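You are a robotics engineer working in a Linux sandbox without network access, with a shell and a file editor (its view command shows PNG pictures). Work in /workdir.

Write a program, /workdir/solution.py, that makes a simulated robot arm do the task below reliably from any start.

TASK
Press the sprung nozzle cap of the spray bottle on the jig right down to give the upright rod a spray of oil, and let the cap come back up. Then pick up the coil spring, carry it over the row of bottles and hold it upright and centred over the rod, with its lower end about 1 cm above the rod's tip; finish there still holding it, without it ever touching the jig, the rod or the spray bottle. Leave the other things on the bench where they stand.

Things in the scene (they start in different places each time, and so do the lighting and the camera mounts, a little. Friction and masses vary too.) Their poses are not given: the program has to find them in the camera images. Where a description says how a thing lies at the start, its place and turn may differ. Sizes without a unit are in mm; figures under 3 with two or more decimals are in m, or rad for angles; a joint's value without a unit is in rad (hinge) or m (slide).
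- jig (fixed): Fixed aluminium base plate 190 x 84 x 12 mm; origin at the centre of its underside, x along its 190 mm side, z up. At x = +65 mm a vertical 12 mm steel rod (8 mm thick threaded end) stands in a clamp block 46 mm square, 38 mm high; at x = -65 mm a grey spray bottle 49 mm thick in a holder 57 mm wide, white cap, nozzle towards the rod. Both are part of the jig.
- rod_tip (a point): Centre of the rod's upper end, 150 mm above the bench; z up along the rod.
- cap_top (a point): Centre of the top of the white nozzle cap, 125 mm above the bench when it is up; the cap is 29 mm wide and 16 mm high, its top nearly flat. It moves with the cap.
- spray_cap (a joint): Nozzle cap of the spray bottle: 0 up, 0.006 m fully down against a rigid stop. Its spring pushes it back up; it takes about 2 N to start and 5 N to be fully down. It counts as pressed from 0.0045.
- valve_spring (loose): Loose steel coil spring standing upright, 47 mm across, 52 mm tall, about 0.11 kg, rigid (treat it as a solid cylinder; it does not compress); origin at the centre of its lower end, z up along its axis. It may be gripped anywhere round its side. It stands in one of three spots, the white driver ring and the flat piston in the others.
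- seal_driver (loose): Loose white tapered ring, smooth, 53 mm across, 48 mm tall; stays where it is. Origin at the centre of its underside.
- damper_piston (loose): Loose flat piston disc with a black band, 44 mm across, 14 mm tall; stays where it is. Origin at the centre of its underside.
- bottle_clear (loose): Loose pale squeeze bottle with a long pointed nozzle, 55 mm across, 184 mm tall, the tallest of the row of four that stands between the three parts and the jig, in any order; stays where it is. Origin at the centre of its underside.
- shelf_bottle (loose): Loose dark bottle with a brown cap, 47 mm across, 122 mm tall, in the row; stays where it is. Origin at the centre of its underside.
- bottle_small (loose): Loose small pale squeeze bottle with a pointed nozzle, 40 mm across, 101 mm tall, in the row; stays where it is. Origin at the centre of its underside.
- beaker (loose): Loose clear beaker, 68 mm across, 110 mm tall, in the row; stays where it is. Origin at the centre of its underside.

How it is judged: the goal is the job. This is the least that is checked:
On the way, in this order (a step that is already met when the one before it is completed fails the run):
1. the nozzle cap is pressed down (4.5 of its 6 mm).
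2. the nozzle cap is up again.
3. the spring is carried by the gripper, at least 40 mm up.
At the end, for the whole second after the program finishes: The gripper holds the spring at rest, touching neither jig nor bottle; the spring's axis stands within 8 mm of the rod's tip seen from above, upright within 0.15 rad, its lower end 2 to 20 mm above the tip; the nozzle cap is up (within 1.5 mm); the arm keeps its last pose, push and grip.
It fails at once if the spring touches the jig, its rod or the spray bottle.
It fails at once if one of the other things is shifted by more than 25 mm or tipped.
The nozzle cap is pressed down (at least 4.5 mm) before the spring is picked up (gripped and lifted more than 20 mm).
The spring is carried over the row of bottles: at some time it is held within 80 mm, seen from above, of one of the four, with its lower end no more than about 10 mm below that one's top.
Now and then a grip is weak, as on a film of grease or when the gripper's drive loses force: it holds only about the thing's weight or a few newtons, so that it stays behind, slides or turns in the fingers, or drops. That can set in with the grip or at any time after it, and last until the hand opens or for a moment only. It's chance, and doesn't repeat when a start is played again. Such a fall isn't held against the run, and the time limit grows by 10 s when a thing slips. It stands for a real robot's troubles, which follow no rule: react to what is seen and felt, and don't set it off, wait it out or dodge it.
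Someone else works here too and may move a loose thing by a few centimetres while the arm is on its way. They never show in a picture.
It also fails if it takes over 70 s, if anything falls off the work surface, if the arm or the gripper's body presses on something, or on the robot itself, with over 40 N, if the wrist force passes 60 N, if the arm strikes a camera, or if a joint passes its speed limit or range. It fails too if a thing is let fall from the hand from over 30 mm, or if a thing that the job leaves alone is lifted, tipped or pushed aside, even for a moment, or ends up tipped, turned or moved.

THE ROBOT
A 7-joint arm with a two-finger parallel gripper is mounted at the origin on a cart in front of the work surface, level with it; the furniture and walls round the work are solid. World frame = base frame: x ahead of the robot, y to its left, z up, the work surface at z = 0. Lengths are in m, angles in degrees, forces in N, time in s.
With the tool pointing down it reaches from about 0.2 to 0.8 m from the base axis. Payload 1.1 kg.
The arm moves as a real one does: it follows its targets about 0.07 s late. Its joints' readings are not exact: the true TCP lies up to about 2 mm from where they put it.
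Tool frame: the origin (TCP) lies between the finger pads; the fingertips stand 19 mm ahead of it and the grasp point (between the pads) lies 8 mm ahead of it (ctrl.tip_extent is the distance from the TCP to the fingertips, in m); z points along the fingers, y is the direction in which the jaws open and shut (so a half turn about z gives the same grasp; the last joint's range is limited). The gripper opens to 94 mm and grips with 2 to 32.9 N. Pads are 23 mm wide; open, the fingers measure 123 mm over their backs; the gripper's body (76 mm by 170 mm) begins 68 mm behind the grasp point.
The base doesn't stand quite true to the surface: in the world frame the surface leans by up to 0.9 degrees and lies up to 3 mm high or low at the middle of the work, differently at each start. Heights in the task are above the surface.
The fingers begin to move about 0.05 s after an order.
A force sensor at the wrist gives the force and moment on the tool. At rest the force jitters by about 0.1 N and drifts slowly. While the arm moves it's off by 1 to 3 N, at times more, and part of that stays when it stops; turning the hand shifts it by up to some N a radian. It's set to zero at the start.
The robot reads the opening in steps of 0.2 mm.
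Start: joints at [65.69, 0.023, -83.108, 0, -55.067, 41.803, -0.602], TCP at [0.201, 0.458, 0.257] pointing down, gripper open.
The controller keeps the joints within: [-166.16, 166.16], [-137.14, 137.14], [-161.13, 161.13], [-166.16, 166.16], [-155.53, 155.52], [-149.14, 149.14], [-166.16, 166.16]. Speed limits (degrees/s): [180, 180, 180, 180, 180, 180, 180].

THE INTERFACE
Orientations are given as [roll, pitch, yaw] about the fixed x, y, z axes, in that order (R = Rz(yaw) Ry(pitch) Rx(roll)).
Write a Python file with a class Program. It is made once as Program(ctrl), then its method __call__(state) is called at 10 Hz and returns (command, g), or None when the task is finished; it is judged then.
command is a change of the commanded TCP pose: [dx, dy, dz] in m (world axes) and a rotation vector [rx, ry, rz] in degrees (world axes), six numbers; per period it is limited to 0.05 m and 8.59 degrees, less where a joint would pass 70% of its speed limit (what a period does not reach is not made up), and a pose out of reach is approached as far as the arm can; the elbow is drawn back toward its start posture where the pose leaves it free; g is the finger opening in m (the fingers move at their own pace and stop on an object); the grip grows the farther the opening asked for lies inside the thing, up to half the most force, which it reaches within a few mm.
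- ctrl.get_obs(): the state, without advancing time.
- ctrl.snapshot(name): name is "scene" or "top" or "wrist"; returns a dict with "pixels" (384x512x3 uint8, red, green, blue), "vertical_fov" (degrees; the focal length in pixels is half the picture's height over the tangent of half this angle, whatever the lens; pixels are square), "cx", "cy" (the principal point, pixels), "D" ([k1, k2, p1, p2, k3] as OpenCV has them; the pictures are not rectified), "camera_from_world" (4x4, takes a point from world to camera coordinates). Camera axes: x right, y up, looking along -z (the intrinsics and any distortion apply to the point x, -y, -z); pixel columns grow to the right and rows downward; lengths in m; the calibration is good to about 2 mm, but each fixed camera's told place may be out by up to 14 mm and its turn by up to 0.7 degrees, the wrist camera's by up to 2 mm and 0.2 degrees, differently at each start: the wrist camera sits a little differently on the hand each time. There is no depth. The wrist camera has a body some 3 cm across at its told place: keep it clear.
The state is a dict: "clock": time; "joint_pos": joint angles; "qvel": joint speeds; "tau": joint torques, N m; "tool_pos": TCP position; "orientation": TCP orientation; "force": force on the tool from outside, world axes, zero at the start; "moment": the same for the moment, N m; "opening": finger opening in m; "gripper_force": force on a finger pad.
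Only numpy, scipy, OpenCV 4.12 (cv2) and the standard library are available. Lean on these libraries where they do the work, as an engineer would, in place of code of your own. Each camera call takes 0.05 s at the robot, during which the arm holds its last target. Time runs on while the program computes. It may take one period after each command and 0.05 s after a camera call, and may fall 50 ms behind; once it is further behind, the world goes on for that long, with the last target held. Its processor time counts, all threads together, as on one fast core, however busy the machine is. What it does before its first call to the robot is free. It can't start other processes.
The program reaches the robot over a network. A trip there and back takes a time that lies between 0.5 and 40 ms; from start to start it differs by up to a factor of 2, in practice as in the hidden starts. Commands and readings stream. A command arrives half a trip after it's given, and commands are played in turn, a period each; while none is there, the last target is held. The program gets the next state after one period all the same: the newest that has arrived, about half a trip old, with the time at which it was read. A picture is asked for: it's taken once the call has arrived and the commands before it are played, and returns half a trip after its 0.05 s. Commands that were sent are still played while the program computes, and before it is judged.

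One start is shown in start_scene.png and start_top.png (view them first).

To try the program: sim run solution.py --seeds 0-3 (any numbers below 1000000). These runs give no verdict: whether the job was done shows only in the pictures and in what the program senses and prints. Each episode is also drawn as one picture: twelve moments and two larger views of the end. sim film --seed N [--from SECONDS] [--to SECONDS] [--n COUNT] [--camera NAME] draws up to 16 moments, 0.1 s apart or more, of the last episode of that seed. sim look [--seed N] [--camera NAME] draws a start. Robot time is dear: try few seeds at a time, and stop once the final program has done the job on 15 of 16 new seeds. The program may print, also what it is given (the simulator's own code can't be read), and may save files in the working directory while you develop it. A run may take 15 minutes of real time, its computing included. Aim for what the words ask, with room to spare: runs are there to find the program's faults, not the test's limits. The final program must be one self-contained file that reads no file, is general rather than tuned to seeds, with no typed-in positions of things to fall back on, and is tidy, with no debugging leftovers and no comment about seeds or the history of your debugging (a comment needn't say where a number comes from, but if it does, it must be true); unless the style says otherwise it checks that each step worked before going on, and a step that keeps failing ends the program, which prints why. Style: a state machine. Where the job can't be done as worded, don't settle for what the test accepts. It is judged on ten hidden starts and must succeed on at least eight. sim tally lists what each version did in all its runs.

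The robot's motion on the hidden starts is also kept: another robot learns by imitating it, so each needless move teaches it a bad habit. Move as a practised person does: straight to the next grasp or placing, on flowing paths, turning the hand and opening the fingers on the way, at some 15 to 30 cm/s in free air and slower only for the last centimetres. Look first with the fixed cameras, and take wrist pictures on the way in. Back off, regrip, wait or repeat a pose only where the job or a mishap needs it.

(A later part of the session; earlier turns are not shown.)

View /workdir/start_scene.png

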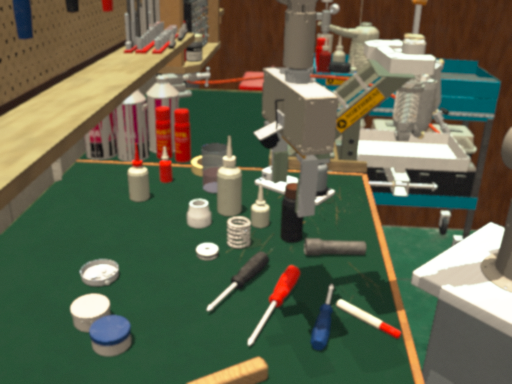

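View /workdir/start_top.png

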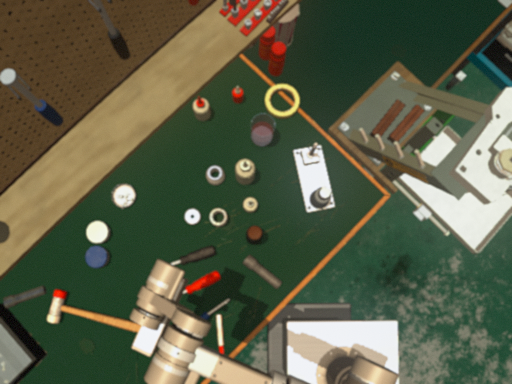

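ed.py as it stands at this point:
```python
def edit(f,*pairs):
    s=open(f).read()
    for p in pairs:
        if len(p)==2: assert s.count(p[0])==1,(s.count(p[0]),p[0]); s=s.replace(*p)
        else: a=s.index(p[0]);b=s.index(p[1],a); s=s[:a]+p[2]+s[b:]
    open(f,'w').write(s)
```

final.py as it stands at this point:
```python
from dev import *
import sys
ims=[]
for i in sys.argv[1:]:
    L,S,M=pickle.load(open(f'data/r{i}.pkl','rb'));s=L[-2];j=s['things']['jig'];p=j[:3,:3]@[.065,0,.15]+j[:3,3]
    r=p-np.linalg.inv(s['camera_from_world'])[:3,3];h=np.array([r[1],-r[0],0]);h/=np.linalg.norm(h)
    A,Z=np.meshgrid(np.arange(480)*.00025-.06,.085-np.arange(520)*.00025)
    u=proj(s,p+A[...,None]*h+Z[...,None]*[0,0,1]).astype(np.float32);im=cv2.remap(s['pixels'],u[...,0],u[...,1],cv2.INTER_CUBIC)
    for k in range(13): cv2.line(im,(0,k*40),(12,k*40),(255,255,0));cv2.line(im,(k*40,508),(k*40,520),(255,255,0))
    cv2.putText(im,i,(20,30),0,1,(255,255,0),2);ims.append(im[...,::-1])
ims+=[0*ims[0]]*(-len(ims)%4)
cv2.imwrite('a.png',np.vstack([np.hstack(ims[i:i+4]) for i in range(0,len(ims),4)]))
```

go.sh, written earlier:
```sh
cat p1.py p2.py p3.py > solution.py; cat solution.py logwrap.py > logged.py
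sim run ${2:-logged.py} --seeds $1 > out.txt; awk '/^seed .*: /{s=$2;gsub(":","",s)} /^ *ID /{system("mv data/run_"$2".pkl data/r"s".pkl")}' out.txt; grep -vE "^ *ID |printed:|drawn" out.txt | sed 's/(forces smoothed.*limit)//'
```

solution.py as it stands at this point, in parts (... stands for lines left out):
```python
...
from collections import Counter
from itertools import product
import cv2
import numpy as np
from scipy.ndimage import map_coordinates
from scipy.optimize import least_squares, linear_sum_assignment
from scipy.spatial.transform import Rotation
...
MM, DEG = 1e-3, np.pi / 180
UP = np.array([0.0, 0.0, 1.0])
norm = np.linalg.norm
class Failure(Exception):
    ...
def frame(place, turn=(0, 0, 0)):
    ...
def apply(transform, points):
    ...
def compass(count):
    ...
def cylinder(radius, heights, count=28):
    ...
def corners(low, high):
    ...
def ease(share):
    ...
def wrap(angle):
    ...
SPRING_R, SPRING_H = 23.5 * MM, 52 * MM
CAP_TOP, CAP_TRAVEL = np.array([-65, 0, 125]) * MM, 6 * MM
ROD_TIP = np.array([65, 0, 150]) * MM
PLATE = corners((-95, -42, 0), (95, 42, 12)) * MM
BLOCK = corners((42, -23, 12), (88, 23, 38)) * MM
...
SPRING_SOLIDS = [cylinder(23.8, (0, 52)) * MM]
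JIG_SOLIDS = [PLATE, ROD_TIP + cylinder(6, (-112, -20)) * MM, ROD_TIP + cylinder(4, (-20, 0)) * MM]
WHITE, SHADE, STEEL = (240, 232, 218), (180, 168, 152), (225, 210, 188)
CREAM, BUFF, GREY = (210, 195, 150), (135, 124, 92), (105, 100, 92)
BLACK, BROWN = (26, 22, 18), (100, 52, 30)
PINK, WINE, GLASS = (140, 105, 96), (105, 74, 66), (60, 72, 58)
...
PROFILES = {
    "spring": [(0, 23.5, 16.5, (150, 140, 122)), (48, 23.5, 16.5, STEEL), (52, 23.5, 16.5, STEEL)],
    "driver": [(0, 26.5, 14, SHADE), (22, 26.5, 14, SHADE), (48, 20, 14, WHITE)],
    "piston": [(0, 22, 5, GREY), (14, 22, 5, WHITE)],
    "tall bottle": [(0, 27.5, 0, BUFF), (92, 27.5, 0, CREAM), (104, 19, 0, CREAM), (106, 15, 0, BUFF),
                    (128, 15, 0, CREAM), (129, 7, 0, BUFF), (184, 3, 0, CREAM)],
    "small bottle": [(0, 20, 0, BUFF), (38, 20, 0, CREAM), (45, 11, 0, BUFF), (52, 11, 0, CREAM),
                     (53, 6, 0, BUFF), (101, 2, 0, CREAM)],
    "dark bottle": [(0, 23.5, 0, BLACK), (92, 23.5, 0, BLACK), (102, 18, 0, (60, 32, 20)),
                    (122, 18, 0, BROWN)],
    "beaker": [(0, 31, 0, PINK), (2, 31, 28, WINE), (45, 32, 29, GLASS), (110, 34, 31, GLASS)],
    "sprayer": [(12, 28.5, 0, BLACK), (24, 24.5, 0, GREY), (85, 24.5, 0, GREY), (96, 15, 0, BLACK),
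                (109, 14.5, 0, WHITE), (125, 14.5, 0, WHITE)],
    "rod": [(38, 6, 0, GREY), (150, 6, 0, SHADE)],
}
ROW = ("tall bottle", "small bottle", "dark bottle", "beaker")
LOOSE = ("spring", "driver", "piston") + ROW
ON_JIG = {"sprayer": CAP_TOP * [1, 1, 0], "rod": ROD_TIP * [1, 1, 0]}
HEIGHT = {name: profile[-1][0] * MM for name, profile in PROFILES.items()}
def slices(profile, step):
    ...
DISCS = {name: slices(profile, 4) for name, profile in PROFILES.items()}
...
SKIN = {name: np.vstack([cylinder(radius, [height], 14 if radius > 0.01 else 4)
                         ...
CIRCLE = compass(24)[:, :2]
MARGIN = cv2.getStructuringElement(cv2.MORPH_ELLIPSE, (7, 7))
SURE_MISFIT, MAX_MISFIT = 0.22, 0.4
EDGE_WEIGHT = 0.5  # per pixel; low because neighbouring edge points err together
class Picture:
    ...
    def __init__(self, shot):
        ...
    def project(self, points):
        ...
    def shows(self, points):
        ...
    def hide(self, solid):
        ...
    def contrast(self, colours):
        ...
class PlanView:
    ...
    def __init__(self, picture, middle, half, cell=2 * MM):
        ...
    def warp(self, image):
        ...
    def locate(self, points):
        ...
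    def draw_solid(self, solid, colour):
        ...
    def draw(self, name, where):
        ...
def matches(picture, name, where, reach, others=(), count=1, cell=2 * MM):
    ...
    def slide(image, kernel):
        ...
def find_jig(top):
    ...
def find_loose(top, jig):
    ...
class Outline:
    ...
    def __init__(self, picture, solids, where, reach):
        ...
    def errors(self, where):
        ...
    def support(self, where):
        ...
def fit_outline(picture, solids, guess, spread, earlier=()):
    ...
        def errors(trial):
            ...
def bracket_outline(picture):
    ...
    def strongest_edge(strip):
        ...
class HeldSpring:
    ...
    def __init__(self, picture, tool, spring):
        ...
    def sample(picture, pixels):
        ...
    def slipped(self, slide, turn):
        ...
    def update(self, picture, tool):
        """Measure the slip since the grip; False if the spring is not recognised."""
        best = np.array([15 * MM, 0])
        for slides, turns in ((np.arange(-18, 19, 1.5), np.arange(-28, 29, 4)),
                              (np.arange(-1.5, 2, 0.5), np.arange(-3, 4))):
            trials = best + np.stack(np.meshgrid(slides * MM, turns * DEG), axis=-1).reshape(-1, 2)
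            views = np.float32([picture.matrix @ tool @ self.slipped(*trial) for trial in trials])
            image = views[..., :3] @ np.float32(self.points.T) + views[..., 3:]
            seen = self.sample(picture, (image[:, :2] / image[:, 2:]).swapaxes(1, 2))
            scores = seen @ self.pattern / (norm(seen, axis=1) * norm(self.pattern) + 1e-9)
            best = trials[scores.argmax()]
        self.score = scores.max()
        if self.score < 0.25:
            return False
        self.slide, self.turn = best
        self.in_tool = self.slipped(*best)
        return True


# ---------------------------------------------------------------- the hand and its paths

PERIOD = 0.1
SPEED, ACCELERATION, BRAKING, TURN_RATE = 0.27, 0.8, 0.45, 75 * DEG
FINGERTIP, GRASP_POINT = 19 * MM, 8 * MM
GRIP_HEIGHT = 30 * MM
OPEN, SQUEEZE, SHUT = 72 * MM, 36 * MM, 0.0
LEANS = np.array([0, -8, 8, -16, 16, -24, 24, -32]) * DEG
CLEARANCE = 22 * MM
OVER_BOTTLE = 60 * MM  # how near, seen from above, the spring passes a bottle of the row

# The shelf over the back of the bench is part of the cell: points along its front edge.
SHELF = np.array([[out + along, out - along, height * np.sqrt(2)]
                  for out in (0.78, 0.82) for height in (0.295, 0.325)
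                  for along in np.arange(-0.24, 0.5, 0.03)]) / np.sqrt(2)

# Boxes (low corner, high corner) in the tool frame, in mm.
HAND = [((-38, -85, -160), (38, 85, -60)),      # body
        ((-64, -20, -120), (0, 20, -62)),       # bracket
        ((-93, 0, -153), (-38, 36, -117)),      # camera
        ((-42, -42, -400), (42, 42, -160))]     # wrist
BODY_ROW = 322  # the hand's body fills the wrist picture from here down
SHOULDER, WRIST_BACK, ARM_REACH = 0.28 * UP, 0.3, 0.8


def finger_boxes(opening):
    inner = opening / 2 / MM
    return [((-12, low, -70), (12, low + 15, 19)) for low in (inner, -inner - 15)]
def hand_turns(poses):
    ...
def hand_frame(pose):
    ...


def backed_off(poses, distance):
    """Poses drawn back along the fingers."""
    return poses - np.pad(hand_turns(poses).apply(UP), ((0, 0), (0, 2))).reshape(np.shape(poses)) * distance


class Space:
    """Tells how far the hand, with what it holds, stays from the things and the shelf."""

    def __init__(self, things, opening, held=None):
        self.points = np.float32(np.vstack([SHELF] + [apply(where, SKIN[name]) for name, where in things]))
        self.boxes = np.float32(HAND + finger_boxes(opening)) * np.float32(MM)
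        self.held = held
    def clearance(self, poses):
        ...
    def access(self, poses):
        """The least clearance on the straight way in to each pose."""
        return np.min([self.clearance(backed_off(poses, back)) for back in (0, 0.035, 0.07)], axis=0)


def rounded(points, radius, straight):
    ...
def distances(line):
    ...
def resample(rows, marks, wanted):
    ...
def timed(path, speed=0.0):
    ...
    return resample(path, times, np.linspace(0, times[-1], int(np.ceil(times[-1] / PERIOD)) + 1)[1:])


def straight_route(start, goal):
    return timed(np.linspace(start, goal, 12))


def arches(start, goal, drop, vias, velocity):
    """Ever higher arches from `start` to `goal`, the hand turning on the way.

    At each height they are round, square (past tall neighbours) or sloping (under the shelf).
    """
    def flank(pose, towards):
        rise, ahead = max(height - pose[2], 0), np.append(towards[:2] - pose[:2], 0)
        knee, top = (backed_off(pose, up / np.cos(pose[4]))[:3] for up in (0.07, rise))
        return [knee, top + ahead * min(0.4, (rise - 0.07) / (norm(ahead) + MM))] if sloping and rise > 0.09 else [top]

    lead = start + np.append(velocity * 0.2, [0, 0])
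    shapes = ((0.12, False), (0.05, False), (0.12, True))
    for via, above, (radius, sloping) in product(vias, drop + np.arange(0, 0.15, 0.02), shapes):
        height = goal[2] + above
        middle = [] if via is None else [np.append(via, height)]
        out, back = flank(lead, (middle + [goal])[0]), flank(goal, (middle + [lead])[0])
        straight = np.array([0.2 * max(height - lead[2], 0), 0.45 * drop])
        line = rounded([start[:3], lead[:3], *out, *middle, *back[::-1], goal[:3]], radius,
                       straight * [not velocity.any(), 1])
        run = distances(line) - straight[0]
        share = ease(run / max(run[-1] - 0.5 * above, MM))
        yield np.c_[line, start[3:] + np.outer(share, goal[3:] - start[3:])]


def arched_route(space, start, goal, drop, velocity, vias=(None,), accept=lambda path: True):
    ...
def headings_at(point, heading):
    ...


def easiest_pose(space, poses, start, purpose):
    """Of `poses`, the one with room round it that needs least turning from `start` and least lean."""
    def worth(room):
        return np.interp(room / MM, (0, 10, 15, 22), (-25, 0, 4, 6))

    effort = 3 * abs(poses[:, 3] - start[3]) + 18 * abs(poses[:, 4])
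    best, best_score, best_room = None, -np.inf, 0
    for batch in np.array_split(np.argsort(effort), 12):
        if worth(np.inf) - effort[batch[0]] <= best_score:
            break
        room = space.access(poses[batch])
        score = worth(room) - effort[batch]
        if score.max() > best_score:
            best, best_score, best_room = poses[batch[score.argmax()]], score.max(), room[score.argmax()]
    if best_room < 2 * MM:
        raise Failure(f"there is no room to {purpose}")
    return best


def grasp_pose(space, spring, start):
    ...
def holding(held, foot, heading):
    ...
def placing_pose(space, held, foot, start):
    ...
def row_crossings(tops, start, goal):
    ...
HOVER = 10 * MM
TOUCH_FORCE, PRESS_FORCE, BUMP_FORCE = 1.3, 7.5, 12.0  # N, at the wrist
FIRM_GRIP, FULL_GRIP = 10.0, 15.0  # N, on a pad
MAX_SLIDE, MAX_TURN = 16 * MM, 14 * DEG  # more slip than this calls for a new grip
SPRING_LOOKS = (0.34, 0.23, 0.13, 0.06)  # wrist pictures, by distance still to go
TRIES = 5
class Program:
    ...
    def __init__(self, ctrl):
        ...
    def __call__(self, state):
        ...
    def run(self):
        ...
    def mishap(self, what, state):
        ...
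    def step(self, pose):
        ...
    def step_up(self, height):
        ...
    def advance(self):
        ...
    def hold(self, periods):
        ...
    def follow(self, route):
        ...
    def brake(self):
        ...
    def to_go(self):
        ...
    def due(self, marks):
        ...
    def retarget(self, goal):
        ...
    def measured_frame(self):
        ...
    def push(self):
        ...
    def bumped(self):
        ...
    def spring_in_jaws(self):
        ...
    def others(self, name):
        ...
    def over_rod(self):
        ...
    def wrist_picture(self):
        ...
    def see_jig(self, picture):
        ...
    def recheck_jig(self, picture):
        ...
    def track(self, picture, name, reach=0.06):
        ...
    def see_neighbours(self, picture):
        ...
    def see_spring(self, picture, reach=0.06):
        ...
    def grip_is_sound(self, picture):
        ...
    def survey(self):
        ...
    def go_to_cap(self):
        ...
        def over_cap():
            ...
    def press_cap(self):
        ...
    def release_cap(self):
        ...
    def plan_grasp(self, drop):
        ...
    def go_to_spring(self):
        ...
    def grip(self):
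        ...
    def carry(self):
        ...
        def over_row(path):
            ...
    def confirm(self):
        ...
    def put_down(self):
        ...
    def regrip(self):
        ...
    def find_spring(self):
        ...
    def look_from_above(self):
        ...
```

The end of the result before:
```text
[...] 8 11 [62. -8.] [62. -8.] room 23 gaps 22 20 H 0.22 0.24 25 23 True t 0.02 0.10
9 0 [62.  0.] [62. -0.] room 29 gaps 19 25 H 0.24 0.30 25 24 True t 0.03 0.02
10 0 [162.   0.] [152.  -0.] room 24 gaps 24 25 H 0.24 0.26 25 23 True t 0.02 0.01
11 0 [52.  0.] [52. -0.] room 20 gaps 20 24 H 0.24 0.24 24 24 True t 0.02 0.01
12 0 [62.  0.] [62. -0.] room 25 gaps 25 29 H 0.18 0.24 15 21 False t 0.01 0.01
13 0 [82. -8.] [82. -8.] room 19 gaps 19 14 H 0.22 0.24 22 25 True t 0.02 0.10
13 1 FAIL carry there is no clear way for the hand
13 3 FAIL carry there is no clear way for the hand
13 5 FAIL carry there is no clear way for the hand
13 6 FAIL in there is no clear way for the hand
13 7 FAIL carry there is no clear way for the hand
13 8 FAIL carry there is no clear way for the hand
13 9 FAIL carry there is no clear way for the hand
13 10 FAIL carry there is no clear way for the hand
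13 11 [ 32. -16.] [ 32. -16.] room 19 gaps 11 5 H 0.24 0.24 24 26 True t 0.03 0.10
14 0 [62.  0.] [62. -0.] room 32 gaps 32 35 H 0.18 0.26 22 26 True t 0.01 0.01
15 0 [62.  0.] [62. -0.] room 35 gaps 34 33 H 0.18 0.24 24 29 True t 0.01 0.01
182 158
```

```bash
cd /workdir; python3 - <<'E'
from ed import edit
edit('p2.py',("# The shelf over","# Boxes (low",'''# The shelf over the back of the bench is part of the cell: its bearing, distance and front edge.
TO_SHELF, SHELF_DISTANCE = np.array([1, 1, 0]) / np.sqrt(2), 0.78
SHELF = np.array([(SHELF_DISTANCE + depth) * TO_SHELF + along * np.cross(TO_SHELF, UP) + height * UP
                  for depth, along, height in product((0, 0.04), np.arange(-0.24, 0.5, 0.02), (0.295, 0.325))])
UNDER_SHELF = np.array([0.09, 0.125])  # TCP heights between which the hand comes out from under it

'''),
("(38, 85, -60)),      # body","(27, 85, -60)),      # body"),
("BODY_ROW = 322","HAND_CORNERS = np.vstack([corners(*box) for box in HAND[:3]]) * MM\nBODY_ROW = 322"),
("class Space:",'''def overhang(poses):
    """How far the hand must move away from the shelf to rise past it from each pose."""
    poses = np.atleast_2d(poses)
    out = hand_turns(poses).inv().apply(TO_SHELF)
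    backs = np.maximum([0.13, 0.23] - poses[:, 2:3], 0) / np.cos(poses[:, 4:])
    extent = poses[:, :3] @ TO_SHELF + (out @ HAND_CORNERS.T).max(axis=1) - (backs * out[:, 2:]).min(axis=1)
    return np.maximum(extent + CLEARANCE - SHELF_DISTANCE, 0)


def way_out(poses, rise):
    """Poses raised by `rise` along the fingers, and out from under the shelf where needed."""
    poses = np.atleast_2d(poses)
    raised = backed_off(poses, rise / np.cos(poses[:, 4:]))
    share = (raised[:, 2] - np.maximum(poses[:, 2], UNDER_SHELF[0])) / np.ptp(UNDER_SHELF)
    raised[:, :3] -= np.outer(overhang(poses) * share.clip(0, 1), TO_SHELF)
    return raised


class Space:'''),
('''on the straight way in to each pose."""
        return np.min([self.clearance(backed_off(poses, back)) for back in (0, 0.035, 0.07)], axis=0)''',
'''on the way in to each pose."""
        ways = np.vstack([way_out(poses, rise) for rise in (0, 0.045, 0.09, 0.15)])
        return self.clearance(ways).reshape(-1, len(poses)).min(axis=0)'''),
("def arches(","        height = goal[2] + above",'''def arches(start, goal, drop, vias, velocity):
    """Ever higher arches from `start` to `goal`, round or square, the hand turning on the way."""
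    def flank(pose):
        knees = [z for z in UNDER_SHELF if pose[2] < z < height - 0.01 and overhang(pose)[0] > 6 * MM]
        return [way_out(pose, max(z - pose[2], 0))[0, :3] for z in knees + [height]]

    lead = start + np.append(velocity * 0.2, [0, 0])
    for via, above, radius in product(vias, drop + np.arange(0, 0.15, 0.02), (0.12, 0.05)):
'''),
("        out, back = flank(lead, (middle + [goal])[0]), flank(goal, (middle + [lead])[0])\n",""),
("*out, *middle, *back[::-1]","*flank(lead), *middle, *flank(goal)[::-1]"),
("+ 18 * abs(poses[:, 4])","+ 18 * abs(poses[:, 4]) + 130 * overhang(poses)"))
E
cat p1.py p2.py p3.py > solution.py;OMP_NUM_THREADS=1 python3 plantest.py
```

```text
0 0 [12.  0.] [12. -0.] room 10 gaps 10 22 H 0.24 0.24 22 22 True t 0.02 0.01
1 0 [102.   0.] [102.  -0.] room 22 gaps 22 22 H 0.16 0.24 19 19 True t 0.01 0.01
2 0 [112.   0.] [112.  -0.] room 24 gaps 23 23 H 0.16 0.24 21 23 True t 0.01 0.01
3 0 [92.  0.] [92. -0.] room 22 gaps 22 21 H 0.18 0.24 27 26 True t 0.01 0.09
4 0 [72.  0.] [72. -0.] room 22 gaps 22 30 H 0.18 0.24 23 27 True t 0.01 0.01
5 0 [62. -8.] [62. -8.] room 25 gaps 25 26 H 0.24 0.24 24 23 True t 0.02 0.01
6 0 [12.  0.] [12. -0.] room 14 gaps 14 18 H 0.16 0.24 15 19 False t 0.01 0.01
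7 0 [72.  0.] [72. -0.] room 23 gaps 21 21 H 0.22 0.24 21 24 True t 0.01 0.01
8 0 [62. -8.] [62. -8.] room 27 gaps 32 26 H 0.18 0.24 24 24 True t 0.01 0.01
9 0 [72.  0.] [72. -0.] room 22 gaps 23 22 H 0.24 0.26 25 23 True t 0.02 0.01
10 0 [152.   0.] [152.  -0.] room 24 gaps 24 26 H 0.24 0.26 24 23 True t 0.02 0.01
11 0 [62.  0.] [62. -0.] room 21 gaps 21 21 H 0.24 0.24 24 24 True t 0.02 0.01
12 0 [62.  0.] [62. -0.] room 30 gaps 30 29 H 0.18 0.24 15 21 False t 0.01 0.01
13 0 [ 52. -16.] [ 52. -16.] room 14 gaps 14 26 H 0.24 0.24 24 24 True t 0.02 0.01
14 0 [62.  0.] [62. -0.] room 34 gaps 32 36 H 0.18 0.26 22 26 True t 0.01 0.01
15 0 [62.  0.] [62. -0.] room 35 gaps 34 33 H 0.18 0.24 24 29 True t 0.01 0.01
182 182
```

```bash
cd /workdir; bash go.sh 3,5,6,10,12,13; python3 final.py 3 5 6 10 12 13
```

View /workdir/a.png

```text
seed 3: ran (12.87 s, 0.1 s of it while the program computed)
  peaks : {'wrist_N': 10.73, 'joint_speed': 0.34}; upsets: ['valve_spring was moved 25 mm at 5.6 s']
      stop err -4.8 force 10.1 [97, 139, 184] [ 1. 12.  0.] [-0.  -0.1]
      plan [96.  0.] room 23
      spring 5.7 False [0. 0. 0.]
      spring 6.2 True [-14.6  21.5  -0.2]
      plan [129.   0.] room 23
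      spring 6.6 True [-0.   0.1 -0.6]
      spring 7.1 False [0. 0. 0.]
      held 8.5: slide 0.0 turn -1 score 0.72 f 16.4
      held 9.2: slide 0.0 turn 0 score 0.78 f 16.4
      held 10.5: slide 0.0 turn 0 score 0.61 f 16.4
      recheck [0.  1.2]
      held 11.4: slide 0.0 turn 0 score 0.85 f 16.4
    Done: the rod is sprayed and the spring is held over its tip.
seed 5: ran (12.17 s, 0.12 s of it while the program computed)
  peaks : {'wrist_N': 10.23, 'joint_speed': 0.18}
      stop err -1.5 force 9.8 [94, 114, 178] [ 7.  1. -2.] [ 0.  -0.2]
      plan [66. -8.] room 20
      spring 5.3 False [0. 0. 0.]
      moved small bottle [-8.  0.]
      moved dark bottle [-8.  5.]
      spring 5.8 True [-4.4  3.9  0. ]
      moved driver [-8.  3.]
      moved piston [-7.  5.]
      spring 6.2 True [-0.3 -0.3  0.3]
      spring 6.5 False [0. 0. 0.]
      held 7.9: slide 0.0 turn 0 score 0.99 f 16.4
      held 8.5: slide 0.0 turn 0 score 0.95 f 16.4
      held 9.4: slide 0.0 turn 0 score 0.64 f 10.8
      recheck [-0.4  0.1]
      held 9.6: slide 0.0 turn 0 score 0.74 f 10.4
      recheck [-0.   0.3]
      held 9.8: slide 0.0 turn 0 score 0.85 f 10.4
      recheck [0.1 0.4]
      held 9.9: slide 0.0 turn 0 score 0.86 f 10.4
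      recheck [0.  0.3]
      held 10.1: slide 0.0 turn 0 score 0.90 f 10.4
      recheck [0.  0.1]
      held 10.2: slide 0.0 turn 0 score 0.91 f 10.4
      recheck [0.1 0. ]
      held 10.7: slide 0.0 turn 0 score 0.88 f 10.4
    Done: the rod is sprayed and the spring is held over its tip.
seed 6: ran (12.38 s, 0.14 s of it while the program computed)
  peaks : {'wrist_N': 10.95, 'joint_speed': 0.47}
      stop err -2.5 force 9.9 [98, 137, 193] [2. 5. 4.] [0.2 0.2]
      plan [16.  0.] room 11
      spring 4.3 True [-2.7  0.6 -0.2]
      spring 4.9 True [ 0.  -0.  -0.2]
      spring 5.3 True [-0.1 -0.1  0.2]
    6.5 s: the grip has weakened; next: put_down.
      held 8.8: slide 0.0 turn 0 score 0.96 f 16.4
      held 9.4: slide 0.0 turn 0 score 0.95 f 16.4
      held 10.1: slide 0.0 turn 0 score 0.75 f 16.4
      recheck [-1.1 -0.6]
      held 10.9: slide 0.0 turn 0 score 0.77 f 16.4
    Done: the rod is sprayed and the spring is held over its tip.
seed 10: ran (11.85 s, 0.12 s of it while the program computed)
  peaks : {'wrist_N': 10.47, 'joint_speed': 0.33}
      stop err -0.8 force 10.4 [92, 128, 172] [ 2. -6.  1.] [0.2 0.1]
      plan [151.   0.] room 23
      spring 4.8 True [-3.   0.5 -0.3]
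      spring 5.5 True [ 0.6 -0.5  0.6]
      spring 6.0 True [ 0.4 -0.1  0.8]
      spring 6.4 True [0.3 0.3 0.4]
      held 7.8: slide 0.0 turn 0 score 0.87 f 16.4
      held 8.4: slide 0.0 turn 0 score 0.77 f 16.4
      held 8.7: slide 3.5 turn -1 score 0.81 f 16.5
      held 9.5: slide 3.5 turn -1 score 0.69 f 16.5
      recheck [ 0.4 -0.2]
      held 10.4: slide 3.5 turn -1 score 0.70 f 16.4
    Done: the rod is sprayed and the spring is held over its tip.
seed 12: ran (10.95 s, 0.29 s of it while the program computed)
  peaks : {'wrist_N': 9.62, 'joint_speed': 0.25}
      stop err -5.0 force 9.1 [101, 132, 192] [ 1. -9.  6.] [0.1 0.1]
      plan [62.  0.] room 30
      spring 4.6 True [-2.   1.1 -0.6]
      spring 4.8 True [-0.1  0.1 -0.8]
      spring 5.4 True [-0.2  0.1 -1. ]
      spring 5.8 True [-0.1  0.  -0.8]
      held 7.2: slide 0.0 turn 0 score 0.99 f 16.4
      held 7.8: slide 0.0 turn 0 score 0.95 f 16.4
      held 8.6: slide 0.0 turn 0 score 0.83 f 16.4
      recheck [-0.1  0.2]
      held 9.5: slide 0.0 turn 0 score 0.90 f 16.4
    Done: the rod is sprayed and the spring is held over its tip.
seed 13: ran (12.13 s, 0.07 s of it while the program computed)
  peaks : {'wrist_N': 9.76, 'joint_speed': 0.17}; upsets: ['valve_spring was moved 32 mm at 5.6 s']
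      stop err -2.8 force 9.7 [94, 135, 182] [-12.  -8.   2.] [0.2 0. ]
      plan [85. -8.] room 21
      spring 5.4 True [-2.4 -2.1  0. ]
      spring 5.8 True [-17.2 -27.   -0. ]
      plan [81.  0.] room 18
      spring 6.3 True [-0.2  0.1 -0.2]
      spring 6.7 True [-0.2  0.  -0.6]
      held 8.1: slide 0.0 turn 0 score 0.98 f 16.4
      held 8.7: slide 0.0 turn 0 score 0.91 f 16.4
      held 9.7: slide 0.0 turn 0 score 0.54 f 16.4
      recheck [-0.2  0.7]
      held 10.7: slide 0.0 turn 0 score 0.75 f 16.4
    Done: the rod is sprayed and the spring is held over its tip.
6 run
```

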